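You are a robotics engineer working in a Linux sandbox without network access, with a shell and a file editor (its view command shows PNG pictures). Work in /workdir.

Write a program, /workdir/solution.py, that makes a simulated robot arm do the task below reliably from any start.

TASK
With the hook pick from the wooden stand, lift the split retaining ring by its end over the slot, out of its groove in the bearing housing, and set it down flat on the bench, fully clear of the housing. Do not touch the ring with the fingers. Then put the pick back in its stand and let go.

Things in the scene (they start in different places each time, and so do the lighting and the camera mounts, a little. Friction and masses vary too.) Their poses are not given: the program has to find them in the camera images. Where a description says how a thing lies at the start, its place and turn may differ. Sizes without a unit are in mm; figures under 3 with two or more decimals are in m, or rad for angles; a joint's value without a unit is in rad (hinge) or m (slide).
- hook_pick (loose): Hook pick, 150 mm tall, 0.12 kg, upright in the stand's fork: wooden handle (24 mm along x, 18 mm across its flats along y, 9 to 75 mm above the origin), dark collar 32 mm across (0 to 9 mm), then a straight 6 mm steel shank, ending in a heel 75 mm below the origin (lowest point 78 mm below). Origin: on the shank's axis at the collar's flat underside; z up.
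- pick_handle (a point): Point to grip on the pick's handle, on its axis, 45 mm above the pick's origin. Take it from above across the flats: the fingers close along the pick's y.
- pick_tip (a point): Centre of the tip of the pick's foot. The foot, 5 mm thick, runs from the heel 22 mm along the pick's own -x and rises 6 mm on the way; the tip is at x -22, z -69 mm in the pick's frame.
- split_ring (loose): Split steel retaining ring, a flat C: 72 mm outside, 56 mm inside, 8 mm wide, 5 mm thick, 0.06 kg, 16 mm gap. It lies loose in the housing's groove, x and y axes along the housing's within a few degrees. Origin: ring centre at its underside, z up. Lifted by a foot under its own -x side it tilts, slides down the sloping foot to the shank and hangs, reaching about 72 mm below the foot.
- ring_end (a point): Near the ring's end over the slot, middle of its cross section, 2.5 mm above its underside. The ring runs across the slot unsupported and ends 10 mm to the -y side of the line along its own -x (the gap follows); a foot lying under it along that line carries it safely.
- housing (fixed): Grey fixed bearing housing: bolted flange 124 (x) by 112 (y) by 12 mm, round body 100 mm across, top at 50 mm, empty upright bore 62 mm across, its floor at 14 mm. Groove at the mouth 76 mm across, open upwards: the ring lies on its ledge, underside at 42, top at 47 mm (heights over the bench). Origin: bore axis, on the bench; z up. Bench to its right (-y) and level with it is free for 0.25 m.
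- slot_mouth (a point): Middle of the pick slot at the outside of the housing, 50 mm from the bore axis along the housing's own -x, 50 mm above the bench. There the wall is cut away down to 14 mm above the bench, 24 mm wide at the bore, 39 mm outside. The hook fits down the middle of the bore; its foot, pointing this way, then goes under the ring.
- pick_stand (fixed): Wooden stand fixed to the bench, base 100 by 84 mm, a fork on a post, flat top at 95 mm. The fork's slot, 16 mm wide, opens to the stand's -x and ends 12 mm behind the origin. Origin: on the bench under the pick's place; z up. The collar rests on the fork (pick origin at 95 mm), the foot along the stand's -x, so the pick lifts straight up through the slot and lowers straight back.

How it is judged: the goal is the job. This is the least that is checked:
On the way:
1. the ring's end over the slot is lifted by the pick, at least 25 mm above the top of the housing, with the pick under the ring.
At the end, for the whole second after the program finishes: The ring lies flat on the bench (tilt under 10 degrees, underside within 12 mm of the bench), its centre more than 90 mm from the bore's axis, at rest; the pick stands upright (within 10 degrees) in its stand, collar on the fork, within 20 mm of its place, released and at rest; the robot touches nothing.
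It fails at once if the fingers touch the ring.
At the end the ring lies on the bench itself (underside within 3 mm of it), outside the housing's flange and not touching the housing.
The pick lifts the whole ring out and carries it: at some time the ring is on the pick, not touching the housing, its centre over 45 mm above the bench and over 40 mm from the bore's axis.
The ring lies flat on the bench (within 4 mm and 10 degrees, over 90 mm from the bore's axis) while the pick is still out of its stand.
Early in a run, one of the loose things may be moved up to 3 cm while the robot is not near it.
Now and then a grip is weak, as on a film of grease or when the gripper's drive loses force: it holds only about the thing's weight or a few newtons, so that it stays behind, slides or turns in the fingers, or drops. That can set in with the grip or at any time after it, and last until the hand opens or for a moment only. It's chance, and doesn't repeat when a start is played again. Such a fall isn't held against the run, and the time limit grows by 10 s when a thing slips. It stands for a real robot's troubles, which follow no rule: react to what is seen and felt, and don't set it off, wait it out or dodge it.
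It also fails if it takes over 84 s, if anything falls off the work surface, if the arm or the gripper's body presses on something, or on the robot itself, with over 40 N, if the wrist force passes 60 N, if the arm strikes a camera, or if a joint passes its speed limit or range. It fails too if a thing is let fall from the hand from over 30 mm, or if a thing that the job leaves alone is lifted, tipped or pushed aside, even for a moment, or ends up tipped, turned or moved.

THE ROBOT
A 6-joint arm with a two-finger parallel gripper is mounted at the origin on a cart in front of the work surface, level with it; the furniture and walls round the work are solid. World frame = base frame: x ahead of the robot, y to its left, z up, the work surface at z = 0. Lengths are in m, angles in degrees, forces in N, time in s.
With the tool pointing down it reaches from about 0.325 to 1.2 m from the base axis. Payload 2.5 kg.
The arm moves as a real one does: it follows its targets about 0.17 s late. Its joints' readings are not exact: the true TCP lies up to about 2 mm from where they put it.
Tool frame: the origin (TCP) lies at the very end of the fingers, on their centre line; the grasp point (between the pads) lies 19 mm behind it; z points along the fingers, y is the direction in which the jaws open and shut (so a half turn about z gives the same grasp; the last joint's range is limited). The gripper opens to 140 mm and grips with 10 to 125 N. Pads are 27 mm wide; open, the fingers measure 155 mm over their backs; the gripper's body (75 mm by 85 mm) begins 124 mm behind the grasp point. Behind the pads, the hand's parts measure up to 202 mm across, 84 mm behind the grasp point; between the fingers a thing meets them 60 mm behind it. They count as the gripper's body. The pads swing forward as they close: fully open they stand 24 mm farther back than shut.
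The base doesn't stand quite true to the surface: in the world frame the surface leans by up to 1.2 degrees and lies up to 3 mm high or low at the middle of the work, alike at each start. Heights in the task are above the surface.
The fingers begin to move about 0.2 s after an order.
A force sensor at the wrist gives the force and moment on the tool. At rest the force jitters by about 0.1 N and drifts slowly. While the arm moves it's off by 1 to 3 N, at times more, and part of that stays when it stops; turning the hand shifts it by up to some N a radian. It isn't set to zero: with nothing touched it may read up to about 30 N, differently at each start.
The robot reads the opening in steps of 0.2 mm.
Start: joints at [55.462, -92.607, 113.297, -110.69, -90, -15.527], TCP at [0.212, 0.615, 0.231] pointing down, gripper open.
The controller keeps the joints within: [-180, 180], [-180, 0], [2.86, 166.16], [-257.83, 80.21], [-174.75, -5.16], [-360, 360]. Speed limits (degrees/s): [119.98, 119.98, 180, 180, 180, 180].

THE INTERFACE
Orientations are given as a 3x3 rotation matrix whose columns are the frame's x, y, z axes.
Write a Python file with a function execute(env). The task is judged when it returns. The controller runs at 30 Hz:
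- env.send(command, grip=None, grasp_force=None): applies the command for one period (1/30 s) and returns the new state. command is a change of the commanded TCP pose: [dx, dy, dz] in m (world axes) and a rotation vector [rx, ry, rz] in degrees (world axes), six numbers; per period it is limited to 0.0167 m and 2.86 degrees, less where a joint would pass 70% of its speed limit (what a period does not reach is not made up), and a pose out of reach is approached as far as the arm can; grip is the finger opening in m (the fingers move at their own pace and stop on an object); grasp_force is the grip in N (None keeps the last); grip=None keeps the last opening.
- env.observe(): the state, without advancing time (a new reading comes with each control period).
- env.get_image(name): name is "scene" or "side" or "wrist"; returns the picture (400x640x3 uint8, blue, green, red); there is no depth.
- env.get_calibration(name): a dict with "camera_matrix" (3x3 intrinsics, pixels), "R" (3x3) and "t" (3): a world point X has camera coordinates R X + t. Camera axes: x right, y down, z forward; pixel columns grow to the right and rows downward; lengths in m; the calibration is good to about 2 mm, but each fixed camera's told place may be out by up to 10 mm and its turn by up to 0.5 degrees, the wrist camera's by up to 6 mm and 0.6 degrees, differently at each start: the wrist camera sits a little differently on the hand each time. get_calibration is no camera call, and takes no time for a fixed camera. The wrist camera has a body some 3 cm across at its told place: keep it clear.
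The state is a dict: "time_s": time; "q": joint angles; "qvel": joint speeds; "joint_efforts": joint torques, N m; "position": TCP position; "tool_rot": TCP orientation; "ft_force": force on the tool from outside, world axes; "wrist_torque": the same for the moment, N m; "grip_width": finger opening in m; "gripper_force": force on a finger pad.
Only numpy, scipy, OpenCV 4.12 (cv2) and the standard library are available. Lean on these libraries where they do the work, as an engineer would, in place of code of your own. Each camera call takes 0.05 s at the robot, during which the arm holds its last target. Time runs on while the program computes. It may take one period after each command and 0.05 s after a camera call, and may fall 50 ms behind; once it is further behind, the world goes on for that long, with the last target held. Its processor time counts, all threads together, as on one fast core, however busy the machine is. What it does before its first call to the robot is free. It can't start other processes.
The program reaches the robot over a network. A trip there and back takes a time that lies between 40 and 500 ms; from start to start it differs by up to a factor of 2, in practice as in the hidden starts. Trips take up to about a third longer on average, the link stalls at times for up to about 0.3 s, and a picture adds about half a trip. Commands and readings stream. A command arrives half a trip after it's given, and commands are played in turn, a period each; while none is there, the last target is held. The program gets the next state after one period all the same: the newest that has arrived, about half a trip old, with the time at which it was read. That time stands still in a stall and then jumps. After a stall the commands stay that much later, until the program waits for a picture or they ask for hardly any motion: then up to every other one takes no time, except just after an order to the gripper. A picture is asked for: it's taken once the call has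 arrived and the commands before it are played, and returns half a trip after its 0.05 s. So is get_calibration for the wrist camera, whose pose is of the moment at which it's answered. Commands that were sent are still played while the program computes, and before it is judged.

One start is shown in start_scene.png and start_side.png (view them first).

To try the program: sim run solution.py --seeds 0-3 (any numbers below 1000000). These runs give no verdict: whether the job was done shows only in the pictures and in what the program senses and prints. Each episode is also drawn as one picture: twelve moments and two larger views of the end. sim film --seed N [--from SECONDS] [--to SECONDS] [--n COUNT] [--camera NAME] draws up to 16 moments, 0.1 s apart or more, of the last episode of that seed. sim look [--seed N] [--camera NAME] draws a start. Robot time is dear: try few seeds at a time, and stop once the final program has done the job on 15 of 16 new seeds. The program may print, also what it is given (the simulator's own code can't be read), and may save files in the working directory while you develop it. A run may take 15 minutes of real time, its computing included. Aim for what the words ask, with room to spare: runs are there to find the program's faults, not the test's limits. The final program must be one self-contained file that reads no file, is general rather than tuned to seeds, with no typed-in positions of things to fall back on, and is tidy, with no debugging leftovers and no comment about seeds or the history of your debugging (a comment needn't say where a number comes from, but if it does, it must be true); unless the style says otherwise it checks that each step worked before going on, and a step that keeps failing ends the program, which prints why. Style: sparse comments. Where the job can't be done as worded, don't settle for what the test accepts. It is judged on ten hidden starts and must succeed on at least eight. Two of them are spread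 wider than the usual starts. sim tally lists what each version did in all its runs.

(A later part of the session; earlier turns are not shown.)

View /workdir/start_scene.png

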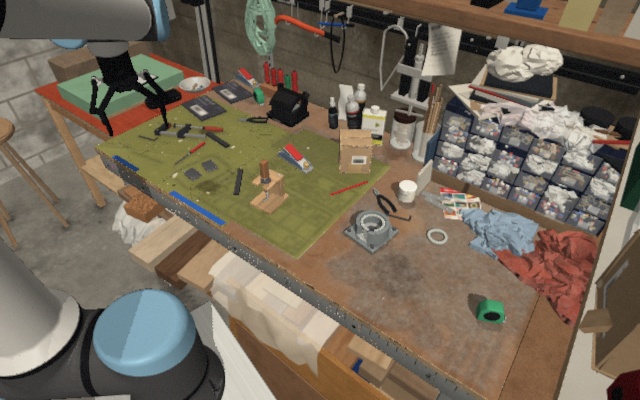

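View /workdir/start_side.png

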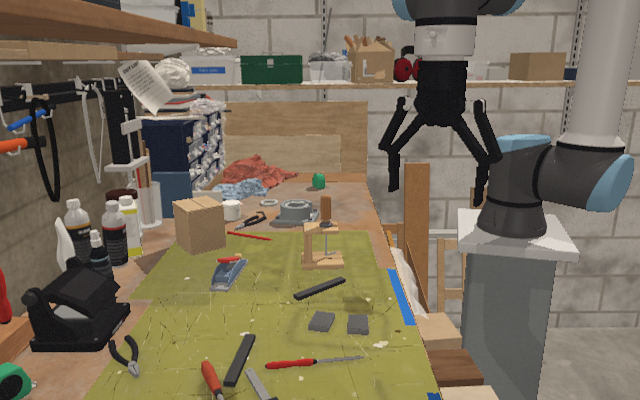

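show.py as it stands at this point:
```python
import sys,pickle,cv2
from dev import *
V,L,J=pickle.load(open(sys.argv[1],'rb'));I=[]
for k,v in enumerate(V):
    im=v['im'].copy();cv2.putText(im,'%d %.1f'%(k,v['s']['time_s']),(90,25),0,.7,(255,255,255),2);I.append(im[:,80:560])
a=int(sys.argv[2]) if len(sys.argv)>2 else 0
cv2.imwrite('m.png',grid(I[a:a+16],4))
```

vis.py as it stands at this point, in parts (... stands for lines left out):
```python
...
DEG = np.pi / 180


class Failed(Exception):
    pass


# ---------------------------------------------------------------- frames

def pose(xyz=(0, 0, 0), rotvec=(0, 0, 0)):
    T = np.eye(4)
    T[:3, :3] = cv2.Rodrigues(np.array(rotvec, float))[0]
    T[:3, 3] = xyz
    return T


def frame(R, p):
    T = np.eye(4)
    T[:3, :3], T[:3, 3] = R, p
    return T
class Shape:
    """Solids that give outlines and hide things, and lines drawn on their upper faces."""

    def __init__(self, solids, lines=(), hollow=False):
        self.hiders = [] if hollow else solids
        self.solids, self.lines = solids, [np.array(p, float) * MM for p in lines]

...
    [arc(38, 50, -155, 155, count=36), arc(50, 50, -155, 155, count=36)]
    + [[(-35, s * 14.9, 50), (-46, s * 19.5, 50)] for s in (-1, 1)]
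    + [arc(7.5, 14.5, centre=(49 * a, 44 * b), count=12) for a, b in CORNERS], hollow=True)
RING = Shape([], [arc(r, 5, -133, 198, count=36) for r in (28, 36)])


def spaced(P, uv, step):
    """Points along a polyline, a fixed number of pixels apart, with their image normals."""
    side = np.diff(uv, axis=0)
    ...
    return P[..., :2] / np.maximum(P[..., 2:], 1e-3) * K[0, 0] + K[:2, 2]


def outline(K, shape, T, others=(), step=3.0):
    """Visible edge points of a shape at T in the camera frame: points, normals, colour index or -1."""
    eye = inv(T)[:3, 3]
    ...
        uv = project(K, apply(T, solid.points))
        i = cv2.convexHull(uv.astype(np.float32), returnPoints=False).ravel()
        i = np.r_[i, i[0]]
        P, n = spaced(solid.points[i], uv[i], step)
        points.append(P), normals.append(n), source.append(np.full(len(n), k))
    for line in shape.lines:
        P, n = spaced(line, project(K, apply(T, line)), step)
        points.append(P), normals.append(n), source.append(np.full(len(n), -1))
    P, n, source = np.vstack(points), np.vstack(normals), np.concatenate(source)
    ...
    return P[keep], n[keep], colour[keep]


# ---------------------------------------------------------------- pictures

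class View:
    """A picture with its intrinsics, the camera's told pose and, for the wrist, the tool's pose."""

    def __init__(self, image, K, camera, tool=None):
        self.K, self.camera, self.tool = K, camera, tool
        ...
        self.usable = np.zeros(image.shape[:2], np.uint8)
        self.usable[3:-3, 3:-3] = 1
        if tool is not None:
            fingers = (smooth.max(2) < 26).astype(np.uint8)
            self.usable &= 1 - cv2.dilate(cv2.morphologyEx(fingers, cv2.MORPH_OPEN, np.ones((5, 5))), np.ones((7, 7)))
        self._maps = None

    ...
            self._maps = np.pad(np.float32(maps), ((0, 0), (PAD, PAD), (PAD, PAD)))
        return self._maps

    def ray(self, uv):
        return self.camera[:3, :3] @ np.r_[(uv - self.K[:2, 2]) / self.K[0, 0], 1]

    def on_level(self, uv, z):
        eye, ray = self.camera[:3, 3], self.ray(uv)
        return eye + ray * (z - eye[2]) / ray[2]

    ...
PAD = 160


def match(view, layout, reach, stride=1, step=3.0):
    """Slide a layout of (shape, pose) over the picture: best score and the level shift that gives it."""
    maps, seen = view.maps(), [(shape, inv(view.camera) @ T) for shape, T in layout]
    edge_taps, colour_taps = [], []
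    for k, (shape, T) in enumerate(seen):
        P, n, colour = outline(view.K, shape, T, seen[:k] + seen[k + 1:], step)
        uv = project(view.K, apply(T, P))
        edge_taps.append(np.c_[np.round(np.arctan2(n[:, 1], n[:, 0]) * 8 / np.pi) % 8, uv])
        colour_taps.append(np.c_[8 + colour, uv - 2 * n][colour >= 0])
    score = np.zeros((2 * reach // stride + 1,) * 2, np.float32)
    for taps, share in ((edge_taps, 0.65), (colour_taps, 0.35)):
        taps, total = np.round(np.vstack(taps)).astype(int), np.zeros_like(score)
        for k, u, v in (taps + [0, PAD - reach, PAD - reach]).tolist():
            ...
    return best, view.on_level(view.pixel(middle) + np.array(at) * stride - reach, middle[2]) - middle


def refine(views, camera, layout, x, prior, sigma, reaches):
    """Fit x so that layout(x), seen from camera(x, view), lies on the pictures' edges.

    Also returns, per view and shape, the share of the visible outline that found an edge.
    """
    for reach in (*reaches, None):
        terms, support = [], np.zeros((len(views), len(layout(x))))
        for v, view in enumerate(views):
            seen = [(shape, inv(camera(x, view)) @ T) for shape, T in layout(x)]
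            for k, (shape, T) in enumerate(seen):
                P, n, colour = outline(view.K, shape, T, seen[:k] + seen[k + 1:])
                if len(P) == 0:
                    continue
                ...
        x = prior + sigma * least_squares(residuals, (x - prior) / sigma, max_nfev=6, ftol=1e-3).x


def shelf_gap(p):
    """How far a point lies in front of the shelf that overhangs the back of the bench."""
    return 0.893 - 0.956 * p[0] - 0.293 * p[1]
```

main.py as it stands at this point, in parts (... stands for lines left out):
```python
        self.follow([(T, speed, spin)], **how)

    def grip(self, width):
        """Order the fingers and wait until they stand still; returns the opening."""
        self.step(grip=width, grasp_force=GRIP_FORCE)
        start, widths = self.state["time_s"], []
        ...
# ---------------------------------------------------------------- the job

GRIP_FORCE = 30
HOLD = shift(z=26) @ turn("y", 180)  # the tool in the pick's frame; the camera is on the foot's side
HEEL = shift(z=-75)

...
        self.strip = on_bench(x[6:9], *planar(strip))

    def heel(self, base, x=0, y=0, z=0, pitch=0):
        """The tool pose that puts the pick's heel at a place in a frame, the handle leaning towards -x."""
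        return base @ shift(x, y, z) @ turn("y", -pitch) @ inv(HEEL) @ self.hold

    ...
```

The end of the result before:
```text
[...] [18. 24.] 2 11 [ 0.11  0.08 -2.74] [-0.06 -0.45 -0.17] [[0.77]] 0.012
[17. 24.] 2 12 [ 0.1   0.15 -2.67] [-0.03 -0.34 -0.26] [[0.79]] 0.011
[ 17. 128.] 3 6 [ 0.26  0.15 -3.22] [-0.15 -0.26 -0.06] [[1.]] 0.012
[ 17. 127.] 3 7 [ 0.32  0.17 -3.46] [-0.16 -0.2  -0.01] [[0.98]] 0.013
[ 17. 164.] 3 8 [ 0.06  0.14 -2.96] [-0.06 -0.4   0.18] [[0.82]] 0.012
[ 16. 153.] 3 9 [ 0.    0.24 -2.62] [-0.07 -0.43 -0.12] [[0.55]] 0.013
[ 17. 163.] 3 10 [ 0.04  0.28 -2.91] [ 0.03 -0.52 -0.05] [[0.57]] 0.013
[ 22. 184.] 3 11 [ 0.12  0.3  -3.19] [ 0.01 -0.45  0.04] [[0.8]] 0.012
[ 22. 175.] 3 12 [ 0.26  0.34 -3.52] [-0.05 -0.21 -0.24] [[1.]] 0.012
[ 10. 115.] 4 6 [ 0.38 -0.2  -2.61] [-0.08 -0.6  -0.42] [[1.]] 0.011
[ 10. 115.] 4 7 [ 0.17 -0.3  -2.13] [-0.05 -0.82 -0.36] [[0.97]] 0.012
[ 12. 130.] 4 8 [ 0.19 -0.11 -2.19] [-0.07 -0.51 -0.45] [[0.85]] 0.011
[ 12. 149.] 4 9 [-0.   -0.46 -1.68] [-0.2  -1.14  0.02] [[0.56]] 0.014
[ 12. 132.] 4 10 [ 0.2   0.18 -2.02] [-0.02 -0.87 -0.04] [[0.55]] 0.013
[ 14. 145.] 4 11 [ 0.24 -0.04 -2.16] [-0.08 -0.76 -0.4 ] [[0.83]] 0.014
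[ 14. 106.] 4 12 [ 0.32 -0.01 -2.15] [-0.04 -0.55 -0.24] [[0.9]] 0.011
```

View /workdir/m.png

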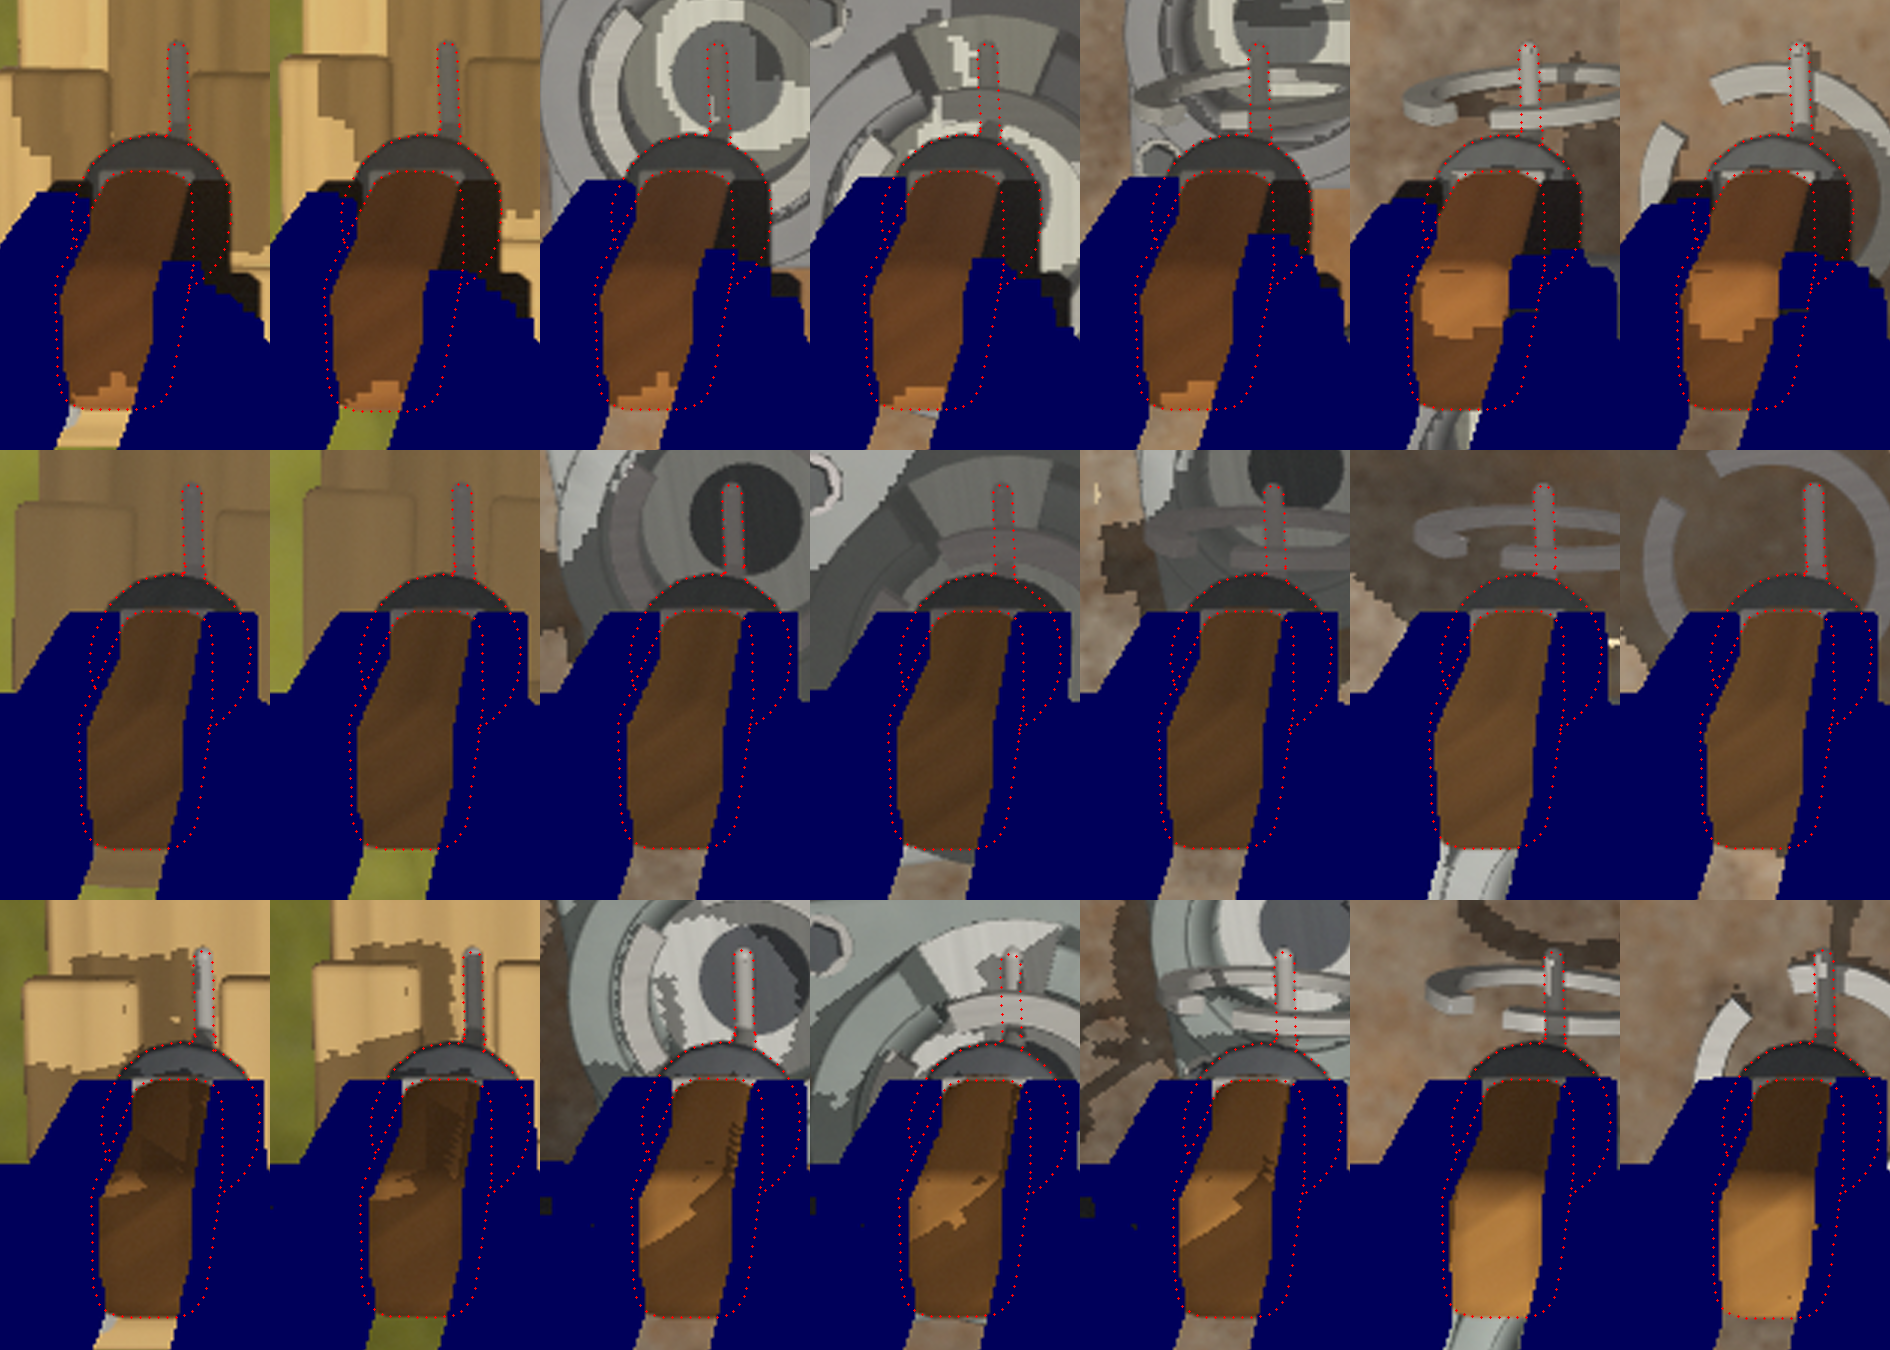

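```bash
cd /workdir; python3 - <<'E'
s=open('vis.py').read()
s=s[:s.index("def shelf_gap")]
s=s.replace('''class Failed(Exception):
    pass
''','''class Failed(Exception):
    """The job cannot go on."""


class Blocked(Exception):
    """A move met something."""


class Slipped(Exception):
    """The pick has moved in the fingers."""


class Dropped(Exception):
    """The pick has left the fingers."""
''')
s=s.replace('''    def __init__(self, solids, lines=(), hollow=False):
''','''    def __init__(self, solids, lines=(), hollow=False, steel=()):
        self.steel = np.reshape(steel, (-1, 3)) * MM
''')
s=s.replace('''RING = Shape([], [arc(r, 5, -133, 198, count=36) for r in (28, 36)])''','''RING = Shape([], [arc(r, 5, -133, 198, count=36) for r in (28, 36)], steel=arc(32, 4, -130, 195, count=36))
HUNG_RING = Shape([], [arc(r, z, -133, 198, count=36) for r, z in ((36, 0), (36, 5))], steel=arc(33, 2.5, -130, 195))''')
s=s.replace('''[colour >= 0])
    score''','''[colour >= 0])
        colour_taps.append(np.c_[np.full(len(shape.steel), 10), project(view.K, apply(T, shape.steel))])
    score''')
s=s.replace('''            fingers = (smooth.max(2) < 26).astype(np.uint8)
''','''            bright = cv2.max(cv2.max(smooth[..., 0], smooth[..., 1]), smooth[..., 2])
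            fingers = (bright < 10 + 1.6 * np.percentile(bright[300::4, ::4], 15)).astype(np.uint8)
            fingers[:205] = 0
''')
s=s.replace("PAD = 160\n\n\n","").replace("# ---------------------------------------------------------------- pictures\n","# ---------------------------------------------------------------- pictures\n\nPAD = 200\n\n")
s=s.replace('''    def ray(self, uv):
        return self.camera[:3, :3] @ np.r_[(uv - self.K[:2, 2]) / self.K[0, 0], 1]

''','''    def clutter(self):
        """0 on bare bench, 1 on the edges of things."""
        f = self.features * np.float32([1, 1, 0.35])
        slope = np.sqrt(sum((cv2.Sobel(f, -1, d, 1 - d, scale=0.25) ** 2).sum(2) for d in (0, 1)))
        return cv2.blur(np.clip(slope / 0.06 - 1, 0, 1).astype(np.float32), (3, 3))

''').replace("self.camera[:3, 3], self.ray(uv)","self.camera[:3, 3], self.camera[:3, :3] @ np.r_[(uv - self.K[:2, 2]) / self.K[0, 0], 1]")
s+='''def told_camera(_, view):
    return view.camera


def fit_pose(views, shape, T, sigma, reaches, beside=()):
    """Refine one shape's pose; sigma is in mm and degrees, in its own frame. Returns pose and support."""
    def layout(x):
        return [(shape, T @ pose(x[:3], x[3:])), *beside]

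    x, support = refine(views, told_camera, layout, np.zeros(6), np.repeat([MM, DEG], 3) * sigma, reaches)
    return layout(x)[0][1], support[:, 0].mean()


def stand_layout(T):
    return [(STAND, T), (PICK, T @ shift(z=95))]


def housing_layout(T):
    return [(HOUSING, T), (RING, T @ shift(z=42))]


def only(shape):
    return lambda T: [(shape, T)]


def best_turn(view, layout, T, turns, reach, stride=1):
    """The best match of layout(T) over some turns about the vertical: score and pose."""
    found = []
    for degrees in turns:
        turned = frame(turn("z", degrees)[:3, :3] @ T[:3, :3], T[:3, 3])
        score, moved = match(view, layout(turned), reach, stride)
        found.append((score, pose(moved) @ turned))
    return max(found, key=lambda f: f[0])


def search_bench(view, layout):
    """Likely poses of a fixture within the arm's reach, best first."""
    rough = []
    for x in np.arange(0.3, 1.0, 0.12):
        for y in np.arange(-0.48, 0.8, 0.12):
            u, v = view.pixel(np.array([x, y, 0]))
            if within_reach([x, y]) and 0 < u < 640 and 0 < v < 400:
                reach = int(0.1 * view.K[0, 0] / np.linalg.norm([x, y, 0] - view.camera[:3, 3]))
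                rough.append(best_turn(view, layout, pose([x, y, 0]), (-25, 25), reach))
    places = []
    for _, T in sorted(rough, key=lambda f: -f[0]):
        p = T[:3, 3]
        if len(places) < 3 and within_reach(p) and all(np.linalg.norm(p - q) > 0.09 for q in places):
            places.append(p)
    found = [best_turn(view, layout, pose(p), range(-96, 97, 12), 10) for p in places]
    return [T for _, T in sorted(found, key=lambda f: -f[0])]
'''
s=s.replace("def refine(views, camera, layout, x, prior, sigma, reaches):","def refine(views, camera, layout, prior, sigma, reaches):").replace("    for reach in (*reaches, None):\n","    x = prior\n    for reach in (*reaches, None):\n")
s=s.replace("def match(view, layout, reach, stride=1, step=3.0):","def match(view, layout, reach, stride=1):").replace("seen[:k] + seen[k + 1:], step)","seen[:k] + seen[k + 1:])")
s=s.replace("def outline(K, shape, T, others=(), step=3.0):","def outline(K, shape, T, others):").replace("uv[i], step)","uv[i])").replace("line)), step)","line)))").replace("def spaced(P, uv, step):","def spaced(P, uv, step=3.0):")
open('vis.py','w').write(s)
E
cat > main.py <<'E'


# ---------------------------------------------------------------- arm

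GRIP_FORCE = 30
OPEN, AJAR = 0.14, 0.055


def shelf_gap(p):
    """Level distance to the nearer of the shelves behind and to the right of the bench."""
    return min(0.89 - 0.956 * p[0] - 0.293 * p[1], 0.57 - 0.293 * p[0] + 0.956 * p[1])


def within_reach(p):
    return 0.33 < np.hypot(p[0], p[1]) < 1.0 and shelf_gap(p) > 0.02


def posture(T):
    """For a tool pose: whether the wrist has room there, and the last joint's angle in degrees."""
    along, across = T[:3, 2], T[:3, 0]
    wrist = T[:3, 3] - 0.36 * along
    radius = np.hypot(wrist[0], wrist[1])
    base = np.arctan2(wrist[1], wrist[0]) - np.arcsin(min(0.174 / radius, 1))
    side = np.array([-np.sin(base), np.cos(base), 0])
    outward = unit(np.cross(along, side))
    forearm_end = wrist - 0.12 * outward - 0.174 * side
    roomy = (shelf_gap(wrist) > 0.1 and radius > 0.32 and abs(along @ side) < 0.87 and forearm_end[2] > 0.2
             and np.linalg.norm(forearm_end - [0, 0, 0.181]) > 0.29)
    return roomy, -np.arctan2(across @ np.cross(outward, along), across @ outward) / DEG


def roomy(T):
    return posture(T)[0]


def between(A, B, share):
    return frame((pose(rotvec=rotvec(B @ inv(A)) * share) @ A)[:3, :3], A[:3, 3] + (B - A)[:3, 3] * share)


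class Arm:
    def __init__(self, env):
        self.env, self.holding = env, False
        self.state = env.observe()
        self.target = self.tool()
        told = env.get_calibration("wrist")
        self.K = np.array(told["camera_matrix"])
        self.mount = inv(self.target) @ inv(frame(told["R"], told["t"]))

    def tool(self):
        return frame(self.state["tool_rot"], self.state["position"])

    def force(self):
        return np.array(self.state["ft_force"])

    def step(self, T=None, **grip):
        T = self.target if T is None else T
        change = np.r_[T[:3, 3] - self.target[:3, 3], rotvec(T @ inv(self.target)) / DEG]
        self.state, self.target = self.env.send(change, **grip), T
        if self.holding and self.state["grip_width"] < 0.01:
            self.holding = False
            raise Dropped("the pick fell from the fingers")

    def follow(self, legs, ease=0.4, guard=12):
        """Run through legs of (pose, m/s, degrees/s) with rounded corners; back off from a push over guard."""
        knots, times = [self.target], [0.0]
        for T, speed, spin in legs:
            times.append(times[-1] + max(np.linalg.norm(T[:3, 3] - knots[-1][:3, 3]) / speed,
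                                         np.linalg.norm(rotvec(T @ inv(knots[-1]))) / DEG / spin, 0.01))
            knots.append(T)
        knots = np.array(knots)
        t = np.clip(np.arange(-ease, times[-1] + ease + 2 / 30, 1 / 30), 0, times[-1])
        quats = Slerp(times, Rotation.from_matrix(knots[:, :3, :3]))(t).as_quat()
        quats[1:] *= np.cumprod(np.sign((quats[1:] * quats[:-1]).sum(1)))[:, None]
        path = np.c_[np.transpose([np.interp(t, times, p) for p in knots[:, :3, 3].T]), quats]
        window = np.hanning(int(ease * 30) + 2)[1:-1]
        path = np.transpose([np.convolve(c, window / window.sum(), "valid") for c in path.T])
        rest, trail = self.force(), [self.tool()]
        for p in path[1:]:
            self.step(frame(Rotation.from_quat(p[3:]).as_matrix(), p[:3]))
            trail.append(self.tool())
            if guard and np.linalg.norm(self.force() - rest) > guard:
                self.follow([(trail[max(len(trail) - 10, 0)], 0.15, 40)], 0.1, None)
                raise Blocked("the hand met something")

    def move(self, T, speed, spin=60, **how):
        self.follow([(T, speed, spin)], **how)

    def travel(self, T, speed=0.35, spin=75):
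        """A move through free space, turning whichever way round keeps the last joint in range."""
        angles = [posture(between(self.target, T, s))[1] for s in np.linspace(0, 1, 7)]
        end = self.state["q"][5] + np.unwrap(angles, period=360)[-1] - angles[0]
        legs = [(T, speed, spin)]
        if not -345 < end < 90:
            half = between(self.target, T, 0.5)
            legs.insert(0, (frame((turn("z", 180) @ half)[:3, :3], half[:3, 3]), speed, spin))
        self.follow(legs, guard=20)

    def settle(self):
        for _ in range(3):
            for _ in range(40):
                error = inv(self.target) @ self.tool()
                if np.linalg.norm(error[:3, 3]) < 0.4 * MM and np.linalg.norm(rotvec(error)) < 0.06 * DEG:
                    return
                self.step()
            goal, self.target = self.target, self.tool()
            self.move(goal, 0.1, 30)
        raise Failed("the arm does not reach its target")

    def touch_down(self, depth, speed=0.008):
        """Sink until something is felt; returns the tool's pose at the touch, or None."""
        forces = []
        for _ in range(3):
            self.step()
            forces.append(self.force()[2])
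        floor, sinking = self.target[2, 3] - depth, True
        while self.tool()[2, 3] > floor + 0.3 * MM:
            before = self.state["time_s"]
            self.step(pose([0, 0, -speed / 30 * sinking]) @ self.target)
            sinking = self.state["time_s"] > before and self.target[2, 3] > floor - 2 * MM
            if self.force()[2] - np.mean(forces) > 2.5:
                touched = self.tool()
                self.move(shift(z=0.4) @ touched, 0.05, ease=0.1, guard=None)
                return touched
        return None

    def grip(self, width, force=GRIP_FORCE):
        """Order the fingers and wait until they stand still; returns the opening."""
        self.holding = False
        self.step(grip=width, grasp_force=force)
        start, widths = self.state["time_s"], []
        while self.state["time_s"] < start + 2.5:
            self.step()
            widths.append((self.state["time_s"], self.state["grip_width"]))
            recent = [w for t, w in widths if t > widths[-1][0] - 0.13]
            if widths[-1][0] > start + 0.55 and len(recent) > 2 and np.ptp(recent) < 0.3 * MM:
                break
        return self.state["grip_width"]

    def wrist_view(self):
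        self.settle()
        image = self.env.get_image("wrist")
        self.state = self.env.observe()
        return View(image, self.K, self.tool() @ self.mount, self.tool())

    def scene_view(self):
        told = self.env.get_calibration("scene")
        return View(self.env.get_image("scene"), np.array(told["camera_matrix"]), inv(frame(told["R"], told["t"])))

    def look(self, point, azimuth, tilt, distance):
        """A wrist picture with the point just beyond the fingers, the hand tilted as far as there is room."""
        for share in (1, 0.5, 0):
            T = turn("z", azimuth) @ turn("y", tilt * share) @ turn("x", 180)
            camera = T @ self.mount
            T = pose(point - camera[:3, 3] - camera[:3, :3] @ unit(np.array([0, -0.12, 1])) * distance) @ T
            if roomy(T):
                break
        T[:2, 3] -= np.array([0.956, 0.293]) * max(0.11 - shelf_gap(apply(T, np.array([0, 0, -0.36]))), 0)
        self.travel(T)
        return self.wrist_view()


# ---------------------------------------------------------------- the job

HOLD = shift(z=26) @ turn("y", 180)  # the tool in the pick's frame; the camera is on the foot's side
HEEL = shift(z=-75)
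HANDLE = shift(z=45)
HUNG = HEEL @ shift(-8.2, 0, -23) @ turn("y", 90) @ turn("z", 9)  # the hanging ring in the pick's frame

# Heel paths in mm. The lift follows the ring as it swings up about its far side.
LIFT = [(-21, 38), (-19, 58), (-13, 78), (-3, 93), (8, 103), (12, 115), (12, 140)]
# (x, z, m/s) about the ring's final centre. A ring that stands unloaded on its edge rolls until the gap
# lets the foot through, so it touches down on a quick, shallow glide that tips it over at once.
GLIDE = [(125, 63, 0.07), (30, 55.5, 0.14), (5, 48, 0.11), (-14, 34, 0.06), (-21, 19, 0.05)]
# (x, z, lean) Leaning the handle forward slopes the foot downwards, so it draws out without dragging the ring.
WITHDRAW = [(-21, 9, 25), (10, 9, 25), (10, 30, 25)]


def on_bench(plane, x, y, yaw):
    height, rise_x, rise_y = plane
    return pose([x, y, height + rise_x * (x - 0.6) + rise_y * y], [rise_y, -rise_x, 0]) @ pose(rotvec=[0, 0, yaw])


def planar(T):
    return [T[0, 3], T[1, 3], heading(T) * DEG]


def apart(A, B):
    return np.linalg.norm(A[:2, 3] - B[:2, 3])


def wrapped(degrees):
    return (degrees + 180) % 360 - 180


class Job:
    def __init__(self, env):
        self.arm = Arm(env)
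        self.hold = HOLD
        self.ring_at = "groove"
        self.ring = None

    # ---- finding things

    def find_fixture(self, name, layout, candidates, height, tilt, distance):
        for T in candidates:
            view = self.arm.look(T[:3, 3] + [0, 0, height], 110, tilt, distance)
            _, T = best_turn(view, layout, T, (-12, 0, 12), 70)
            score, T = best_turn(view, layout, T, [a + b for a in (0, -90, 90) for b in range(-12, 13, 4)], 6)
            LOG(name, score, heading(T))
            if score > 0.38:
                return view, T
        raise Failed(f"the {name} was not found")

    def survey(self):
        """Locate stand and housing, and with them the bench's plane and the errors of both cameras."""
        arm = self.arm
        scene = arm.scene_view()
        stands, housings = search_bench(scene, stand_layout), search_bench(scene, housing_layout)
        first, stand = self.find_fixture("stand", stand_layout, stands, 0.08, 10, 0.41)
        second, housing = self.find_fixture("housing", housing_layout, housings, 0.03, 0, 0.46)
        third = arm.look(housing[:3, 3] + [0, 0, 0.03], 200, 15, 0.38)
        # The flange looks the same after a half turn; this close view shows which side the slot is on.
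        _, housing = best_turn(third, housing_layout, housing, (0,), 16)
        sides = [match(third, housing_layout(housing @ turn("z", a)), 2)[0] for a in (0, 180)]
        LOG('sides', sides)
        housing = housing @ turn("z", 180 * (sides[1] > sides[0] + 0.03))
        last = arm.look(stand[:3, 3] + [0, 0, 0.08], 180 + heading(stand), 15, 0.39)

        def camera(x, view):
            return view.camera @ (pose(x[:3], x[3:6]) if view.tool is not None else pose(x[6:9], x[9:12]))

        def layout(x):
            stand, housing = on_bench(x[12:15], *x[15:18]), on_bench(x[12:15], *x[18:21])
            return [(STAND, stand), (PICK, stand @ pose([x[21], x[22], 0.095], [0, 0, x[23]])),
                    (HOUSING, housing), (RING, housing @ pose([x[24], x[25], 0.042]))]

        prior = np.r_[np.zeros(15), planar(stand), planar(housing), np.zeros(5)]
        sigma = np.r_[np.repeat([0.003, 0.006, 0.006, 0.005], 3), 0.003, 0.012, 0.012,
                      [0.05, 0.05, 0.5] * 2, 0.01, 0.003, 0.1, 0.002, 0.002]
        x, support = refine([first, second, third, last, scene], camera, layout, prior, sigma, (12, 8, 5, 3, 2))
        LOG('fit', x * 1000, support.ravel())
        if min(support[0, 0], support[3, 0], support[1, 2], support[2, 2]) < 0.45:
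            raise Failed("the pictures of stand and housing do not fit together")
        if support[1:3, 3].max() < 0.45:
            raise Failed("the ring is not in its groove")
        (_, self.stand), _, (_, self.housing), _ = layout(x)
        self.plane, self.scene_error = x[12:15], pose(x[6:9], x[9:12])
        arm.mount = arm.mount @ pose(x[:3], x[3:6])
        last.camera = camera(x, last)
        self.scene = self.scene_view()
        self.clutter = 0.5 * (self.scene.clutter() + scene.clutter())
        self.strip = self.free_strip()
        LOG('strip', (self.strip-self.housing)[:3,3]*1000, heading(self.strip))
        return last

    def scene_view(self):
        view = self.arm.scene_view()
        view.camera = view.camera @ self.scene_error
        return view

    def free_strip(self):
        """Where to lay the ring: a frame at its final centre, with a bare run-up along +x."""
        along, across = np.meshgrid(np.arange(-76, 160, 4.0), np.arange(-72, 73, 4.0))
        patch = np.dstack([along, across, 0 * along]) * MM
        weight = np.clip(np.minimum(72 - abs(across), np.minimum(along + 80, 160 - along)) / 28, 0, 1) ** 2
        track = np.array([(x, y, 0) for x in range(-50, 131, 20) for y in (-38, 38)]) * MM
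        taken = [(self.housing, 0.1), (self.stand, 0.16)] + [(self.ring, 0.07)] * (self.ring is not None)
        options = []
        for bearing in range(-165, -14, 15):
            for distance in (0.14, 0.17, 0.2, 0.23):
                spot = self.housing[:2, 3] + distance * np.array([np.cos(bearing * DEG), np.sin(bearing * DEG)])
                for yaw in range(-105, 106, 15):
                    T = on_bench(self.plane, *spot, yaw * DEG)
                    if all(np.linalg.norm(apply(T, track) - S[:3, 3], axis=1).min() > gap for S, gap in taken):
                        uv = self.scene.pixel(apply(T, patch)).astype(np.float32)
                        clutter = np.average(cv2.remap(self.clutter, uv, None, cv2.INTER_LINEAR, borderValue=1),
                                             weights=weight)
                        detour = ((bearing + 90) / 60) ** 2 + ((yaw - heading(self.housing)) / 100) ** 2 + 8 * distance
                        options.append((clutter + 0.002 * detour, T))
        for _, T in sorted(options, key=lambda o: o[0]):
            if all(roomy(self.heel(T, *place, hold=HOLD)) for place in ((125, 63), (-21, 19), WITHDRAW[0])):
                return T
        raise Failed("there is no room beside the housing to lay the ring")

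    def pick_in_stand(self, view):
        """The pick's pose if it stands in the fork, else None."""
        seat, beside = self.stand @ shift(z=95), [(STAND, self.stand)]
        for turns in ((0,), range(0, 360, 20)):
            found = []
            for a in turns:
                for x in (0, -12, -24):
                    T = seat @ shift(x) @ turn("z", a)
                    score, moved = match(view, [(PICK, T)] + beside[:0], 9)
                    found.append((score, pose(moved) @ T))
            for _, T in sorted(found, key=lambda f: -f[0])[:3]:
                T, support = fit_pose([view], PICK, T, (5, 5, 0.1, 0.3, 0.3, 10), (4, 3, 2), beside)
                LOG('in stand', (inv(seat) @ T)[:3,3]*1000, heading(inv(seat) @ T), support)
                if support > 0.65:
                    return T
        return None

    def look_at_stand(self):
        return self.arm.look(self.stand[:3, 3] + [0, 0, 0.08], 180 + heading(self.stand), 15, 0.39)

    def ring_in_groove(self, view):
        _, support = fit_pose([view], RING, self.housing @ shift(z=42), (1, 1, 0.1, 0.1, 0.1, 0.1), (2, 2))
        LOG('groove', support)
        return support > 0.6

    def ring_hangs(self, view):
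        score, _ = best_turn(view, only(HUNG_RING), view.tool @ inv(self.hold) @ HUNG, range(-18, 19, 6), 6)
        LOG('hangs', score)
        return score > 0.3

    def ring_on_bench(self, view, near, reach):
        """The pose of the ring if it lies flat on the bench within reach pixels of a frame, else None."""
        _, T = best_turn(view, only(RING), on_bench(self.plane, *planar(near)), (0,), reach)
        _, T = best_turn(view, only(RING), on_bench(self.plane, *planar(T)), range(0, 360, 30), 4)
        T, support = fit_pose([view], RING, T, (5, 5, 2, 3, 3, 0.1), (3, 2, 2))
        height = (inv(on_bench(self.plane, *planar(T))) @ T)[2, 3]
        LOG('on bench', (inv(self.strip) @ T)[:3,3]*1000, lean(T), heading(inv(self.strip) @ T), support)
        return T if support > 0.6 and abs(height) < 0.008 and lean(T) < 8 else None

    # ---- holding the pick

    def heel(self, base, x=0, z=0, pitch=0, hold=None):
        """The tool pose that puts the pick's heel at a place in a frame, the handle leaning towards -x."""
        return base @ shift(x, 0, z) @ turn("y", -pitch) @ inv(HEEL) @ (self.hold if hold is None else hold)

    def fit_hold(self, views, hold):
        """The hold that the pictures show, starting from a guess, and its support."""
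        tool = views[0].tool
        handle = tool @ inv(hold) @ HANDLE
        centre = frame(tool[:3, :3], handle[:3, 3])

        def layout(x):
            return [(PICK, centre @ pose(x[:3], x[3:]) @ inv(centre) @ tool @ inv(hold))]

        sigma = np.array([2 * MM, 1 * MM, 5 * MM, 0.6 * DEG, 4 * DEG, 2 * DEG])
        x, support = refine(views, told_camera, layout, np.zeros(6), sigma, (4, 3, 2))
        return inv(layout(x)[0][1]) @ tool, support[0, 0]

    def search_hold(self, view):
        """The hold after a slip: the pick may have slid along the pads and turned between them."""
        views, found = [view, self.scene_view()], []
        for slide in range(-12, 45, 4):
            for angle in (0, -4, 4, -9, 9, -15, 15, -22, 22, -30, 30, -40, 40):
                hold = shift(z=slide) @ self.hold @ shift(z=-15) @ turn("y", angle) @ shift(z=15)
                found.append((match(view, [(PICK, view.tool @ inv(hold))], 3)[0], hold))
        fits = [self.fit_hold(views, hold) for _, hold in sorted(found, key=lambda f: -f[0])[:6]]
        return max(fits, key=lambda f: f[1])

    def slipped(self, view, limit=2.0):
        """Update the hold from a wrist picture; true if the heel has moved by over limit mm."""
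        hold, support = self.fit_hold([view], self.hold)
        moved = np.linalg.norm((inv(hold) @ HEEL - inv(self.hold) @ HEEL)[:3, 3])
        LOG('hold', (inv(hold) @ HEEL - inv(self.hold) @ HEEL)[:3, 3]*1000, round(support,2))
        if support > 0.4 and moved < limit * MM:
            return False
        hold, support = max([(hold, support), self.search_hold(view)], key=lambda f: f[1])
        moved = np.linalg.norm((inv(hold) @ HEEL - inv(self.hold) @ HEEL)[:3, 3])
        LOG('HOLD', (inv(hold) @ HEEL - inv(self.hold) @ HEEL)[:3, 3]*1000, round(support,2))
        if support < 0.25:
            raise Failed("the pick cannot be made out in the fingers")
        if moved < limit * MM:
            return False
        self.hold = hold
        return True

    def check_hold(self):
        view = self.arm.wrist_view()
        if self.slipped(view):
            raise Slipped("the pick moved in the fingers")
        return view

    def close_on(self, pick, force=GRIP_FORCE):
        arm = self.arm
        arm.settle()
        if not 0.015 < arm.grip(0, force) < 0.028:
            raise Dropped("the fingers missed the handle")
        arm.holding = True
        self.hold = inv(pick) @ arm.target
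        self.hold, support = self.fit_hold([arm.wrist_view()], self.hold)
        LOG('closed', (inv(self.hold) @ HEEL - inv(arm.target) @ pick @ HEEL)[:3, 3]*1000, support)

    def fork_path(self, yaw):
        """Tool poses from the seat to above the stand: straight up, or out by the slot's mouth if the foot is askew."""
        places = [(0, 20), (0, 36), (0, 130)] if abs(wrapped(yaw)) < 6 else [(0, 20), (0, 30), (-56, 45), (-56, 130)]
        return [self.heel(self.stand @ shift(x) @ turn("z", yaw), z=z) for x, z in places]

    def take_pick(self, pick):
        arm = self.arm
        grasp = pick @ HOLD
        arm.step(grip=AJAR)
        if np.linalg.norm(rotvec(grasp @ inv(arm.target))) > 30 * DEG:
            arm.travel(shift(z=100) @ grasp)
        arm.follow([(shift(z=70) @ grasp, 0.25, 60), (grasp, 0.1, 60)])
        self.close_on(pick)
        _, lifted, *rest = self.fork_path(heading(inv(self.stand) @ pick))
        arm.move(lifted, 0.08, ease=0.25)
        self.check_hold()
        arm.follow([(T, 0.15, 60) for T in rest])

    def stow_pick(self):
        """Stand the pick in the fork, let go, and return the picture that looks back at it."""
        arm = self.arm
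        for yaw in sorted(range(-180, 180, 15), key=abs):
            if all(roomy(T) for T in self.fork_path(yaw)):
                break
        else:
            raise Failed("the pick cannot be stood upright as it is held")
        here = inv(self.stand) @ arm.target @ inv(self.hold) @ HEEL
        in_fork = np.linalg.norm(here[:2, 3]) < 8 * MM and here[2, 3] < 0.1
        if not in_fork:
            self.rise()
            arm.travel(self.fork_path(yaw)[-1], 0.3)
            self.slipped(arm.wrist_view(), 1.5)
            arm.follow([(T, 0.1, 40) for T in self.fork_path(yaw)[:0:-1]], guard=8)
            self.slipped(arm.wrist_view(), 1.5)
        else:
            yaw = heading(here)
        arm.move(shift(z=3) @ self.fork_path(yaw)[0], 0.06, ease=0.25)
        arm.settle()
        touched = arm.touch_down(6 * MM, 0.01)
        LOG('seat', None if touched is None else (inv(self.stand) @ touched @ inv(self.hold))[:3, 3]*1000)
        arm.grip(AJAR)
        arm.move(arm.target @ shift(z=-75), 0.15, ease=0.25)
        arm.step(grip=OPEN)
        return self.look_at_stand()

    def rise(self, height=0.13):
        """Straight up until the heel is clear of everything on the bench."""
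        heel = self.arm.target @ inv(self.hold) @ HEEL
        if heel[2, 3] < height - 0.015:
            self.arm.move(pose([0, 0, height - heel[2, 3]]) @ self.arm.target, 0.15)

    # ---- the ring

    def hook_ring(self):
        arm = self.arm
        slot = self.housing @ turn("z", -9)  # as far from the ring's gap as the slot safely allows
        arm.travel(self.heel(slot, 5, 130), 0.3)
        arm.move(self.heel(slot, 5, 66), 0.15)
        self.check_hold()
        arm.move(self.heel(slot, 5, 21), 0.06, guard=8)
        arm.settle()
        touched = arm.touch_down(8 * MM)
        error = 0 if touched is None else (inv(slot) @ touched @ inv(self.hold) @ HEEL)[2, 3] - 17 * MM
        LOG('floor', touched is not None, error * 1000)
        arm.move(self.heel(slot, 5, 25), 0.05, ease=0.2)
        self.check_hold()
        self.plane = self.plane + [error, 0, 0]
        self.strip, self.housing, slot = (pose([0, 0, error]) @ T for T in (self.strip, self.housing, slot))
        self.ring_at = "unknown"
        arm.follow([(self.heel(slot, -21, 25), 0.05, 60)] + [(self.heel(slot, x, z), 0.045, 60) for x, z in LIFT])
        if self.slipped(arm.wrist_view()):
            arm.move(self.heel(slot, *LIFT[-1]), 0.05, 20)

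    def lay_ring(self):
        """Carry the hanging ring to the strip and lay it down; does nothing more if it does not hang."""
        arm = self.arm
        x = GLIDE[0][0]
        arm.follow([(self.heel(self.strip, x, 140), 0.12, 45), (self.heel(self.strip, x, 95), 0.08, 45)], ease=0.8)
        view = arm.wrist_view()
        self.slipped(view)
        if not self.ring_hangs(view):
            return
        self.ring_at = "carried"
        arm.follow([(self.heel(self.strip, x, z), speed, 30) for x, z, speed in GLIDE])
        self.slipped(arm.wrist_view())
        try:
            arm.follow([(self.heel(self.strip, *place), 0.04, 25) for place in WITHDRAW], guard=6)
        except Blocked:
            LOG('withdraw blocked')
            arm.move(shift(z=15) @ arm.target, 0.04)
        arm.follow([(self.heel(self.strip, 20, 70, 10), 0.1, 40), (self.heel(self.strip, 70, 130), 0.15, 40)])
        view = arm.wrist_view()
        self.ring = self.ring_on_bench(view, self.strip, 90)
        if self.ring is not None and apart(self.ring, self.housing) > 0.12:
            self.ring_at = "bench"

    def run(self):
        pick = self.pick_in_stand(self.survey())
        self.take_pick(pick)
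        self.hook_ring()
        self.lay_ring()
        LOG(self.ring_at)
        self.pick_in_stand(self.stow_pick())


def execute(env):
    Job(env).run()
E
cat vis.py main.py tail.py > devsol.py; sim run devsol.py --seeds 3-4; python3 show.py $(ls -t d/r*|head -1) 3
```

View /workdir/m.png

```text
seed 3: stopped at 13.90 s: the program stopped with an error, or used up its computing time (13.9 s, 1.77 s of it while the program computed)
  peaks (forces smoothed over 0.04 s; joint_speed as a share of its limit): {'wrist_N': 2.12, 'joint_speed': 0.5}
  printed:
    Traceback (most recent call last):
      File "/workdir/devsol.py", line 868, in execute
        try: _execute(w)
             ~~~~~~~~^^^
      File "/workdir/devsol.py", line 849, in execute
        Job(env).run()
        ~~~~~~~~~~~~^^
      File "/workdir/devsol.py", line 841, in run
        self.take_pick(pick)
        ~~~~~~~~~~~~~~^^^^^^
      File "/workdir/devsol.py", line 758, in take_pick
        self.check_hold()
        ~~~~~~~~~~~~~~~^^
      File "/workdir/devsol.py", line 730, in check_hold
        raise Slipped("the pick moved in the fingers")
    program.Slipped: the pick moved in the fingers
    2.9 stand 0.6340499520301819 0.0
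    5.0 housing 0.584438681602478 16.0
    7.3 sides [0.6234525442123413, 0.599845290184021]
    9.7 fit [ -0.56  -1.33   2.65  -0.54   0.48   0.69   1.17  -1.1   -4.43   0.61   1.04   1.12   0.42   8.68 -10.8  442.29 320.79  17.99 480.92 -38.48 297.67   1.35   0.58  53.23
      -0.24   0.11] [0.99 0.94 0.93 0.8  0.   0.   0.64 0.71 0.66 0.   0.75 0.72 1.   0.85 0.94 0.19 0.98 1.   0.87 0.78]
    9.9 strip [  70.   -121.24    1.92] 30.000829381609897
    9.9 in stand [ 1.57  0.68 -0.01] 3.4667276505411926 0.85
    12.4 closed [-0.43 -0.25  3.49] 1.0
    13.4 hold [ 1.31  0.18 -2.71] 0.98
    13.9 HOLD [ 1.35  0.16 -2.59] 1.0
    d/r5.pkl
seed 4: ran (48.7 s, 2.02 s of it while the program computed)
  peaks (forces smoothed over 0.04 s; joint_speed as a share of its limit): {'wrist_N': 3.11, 'joint_speed': 0.44}
  printed:
    2.8 stand 0.5501367449760437 -4.0
    5.2 housing 0.5950102806091309 16.000000000000004
    7.5 sides [0.6020876169204712, 0.5765089988708496]
    10.0 fit [  0.41   2.62  -3.11   2.72  -3.77   6.6    3.62  -0.64   2.25   0.02   3.99   0.63   0.45   6.56 -12.37 462.46 421.23 -80.22 673.61 100.77 302.89   2.75  -1.89   0.19
       0.1    0.05] [0.99 0.94 0.   0.   0.   0.   0.79 0.85 0.   0.   0.82 0.92 1.   0.86 0.72 0.62 0.95 0.97 0.9  0.51]
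    10.3 strip [ -85.   -147.22    1.26] -14.997200040358742
    10.3 in stand [ 2.99 -1.81 -0.04] 0.26492235577101053 0.8383838383838383
    12.8 closed [-1.51 -0.3   3.36] 0.7329922277950546
    13.7 hold [ 0.01 -0.1   0.99] 0.77
    17.9 hold [0.4  0.54 0.26] 0.68
    20.7 floor True -2.27711561127604
    21.6 hold [ 1.16  0.52 -0.75] 0.65
    25.7 hold [-4.95  0.6   0.67] 0.63
    26.2 HOLD [-4.88  0.59  2.73] 0.65
    29.9 hold [-0.25 -0.27  1.04] 0.84
    30.0 hangs 0.5298280119895935
    32.9 hold [-0.12 -0.1   1.06] 0.83
    38.2 on bench [-3.15 -1.07  1.36] 1.246797757927442 0.0048988201127502535 0.9928470187717013
    38.2 bench
    41.0 hold [-0.38 -0.13  0.37] 0.78
    42.9 hold [-0.61  0.09 -0.31] 0.75
    44.6 seat None
    47.3 in stand [-0.75  0.45  0.01] -0.6181599874980668 0.8529411764705882
    d/r6.pkl
seed 3 drawn, picture: /workdir/pics/film_8_3.png
seed 4 drawn, picture: /workdir/pics/film_8_4.png
2 run
```

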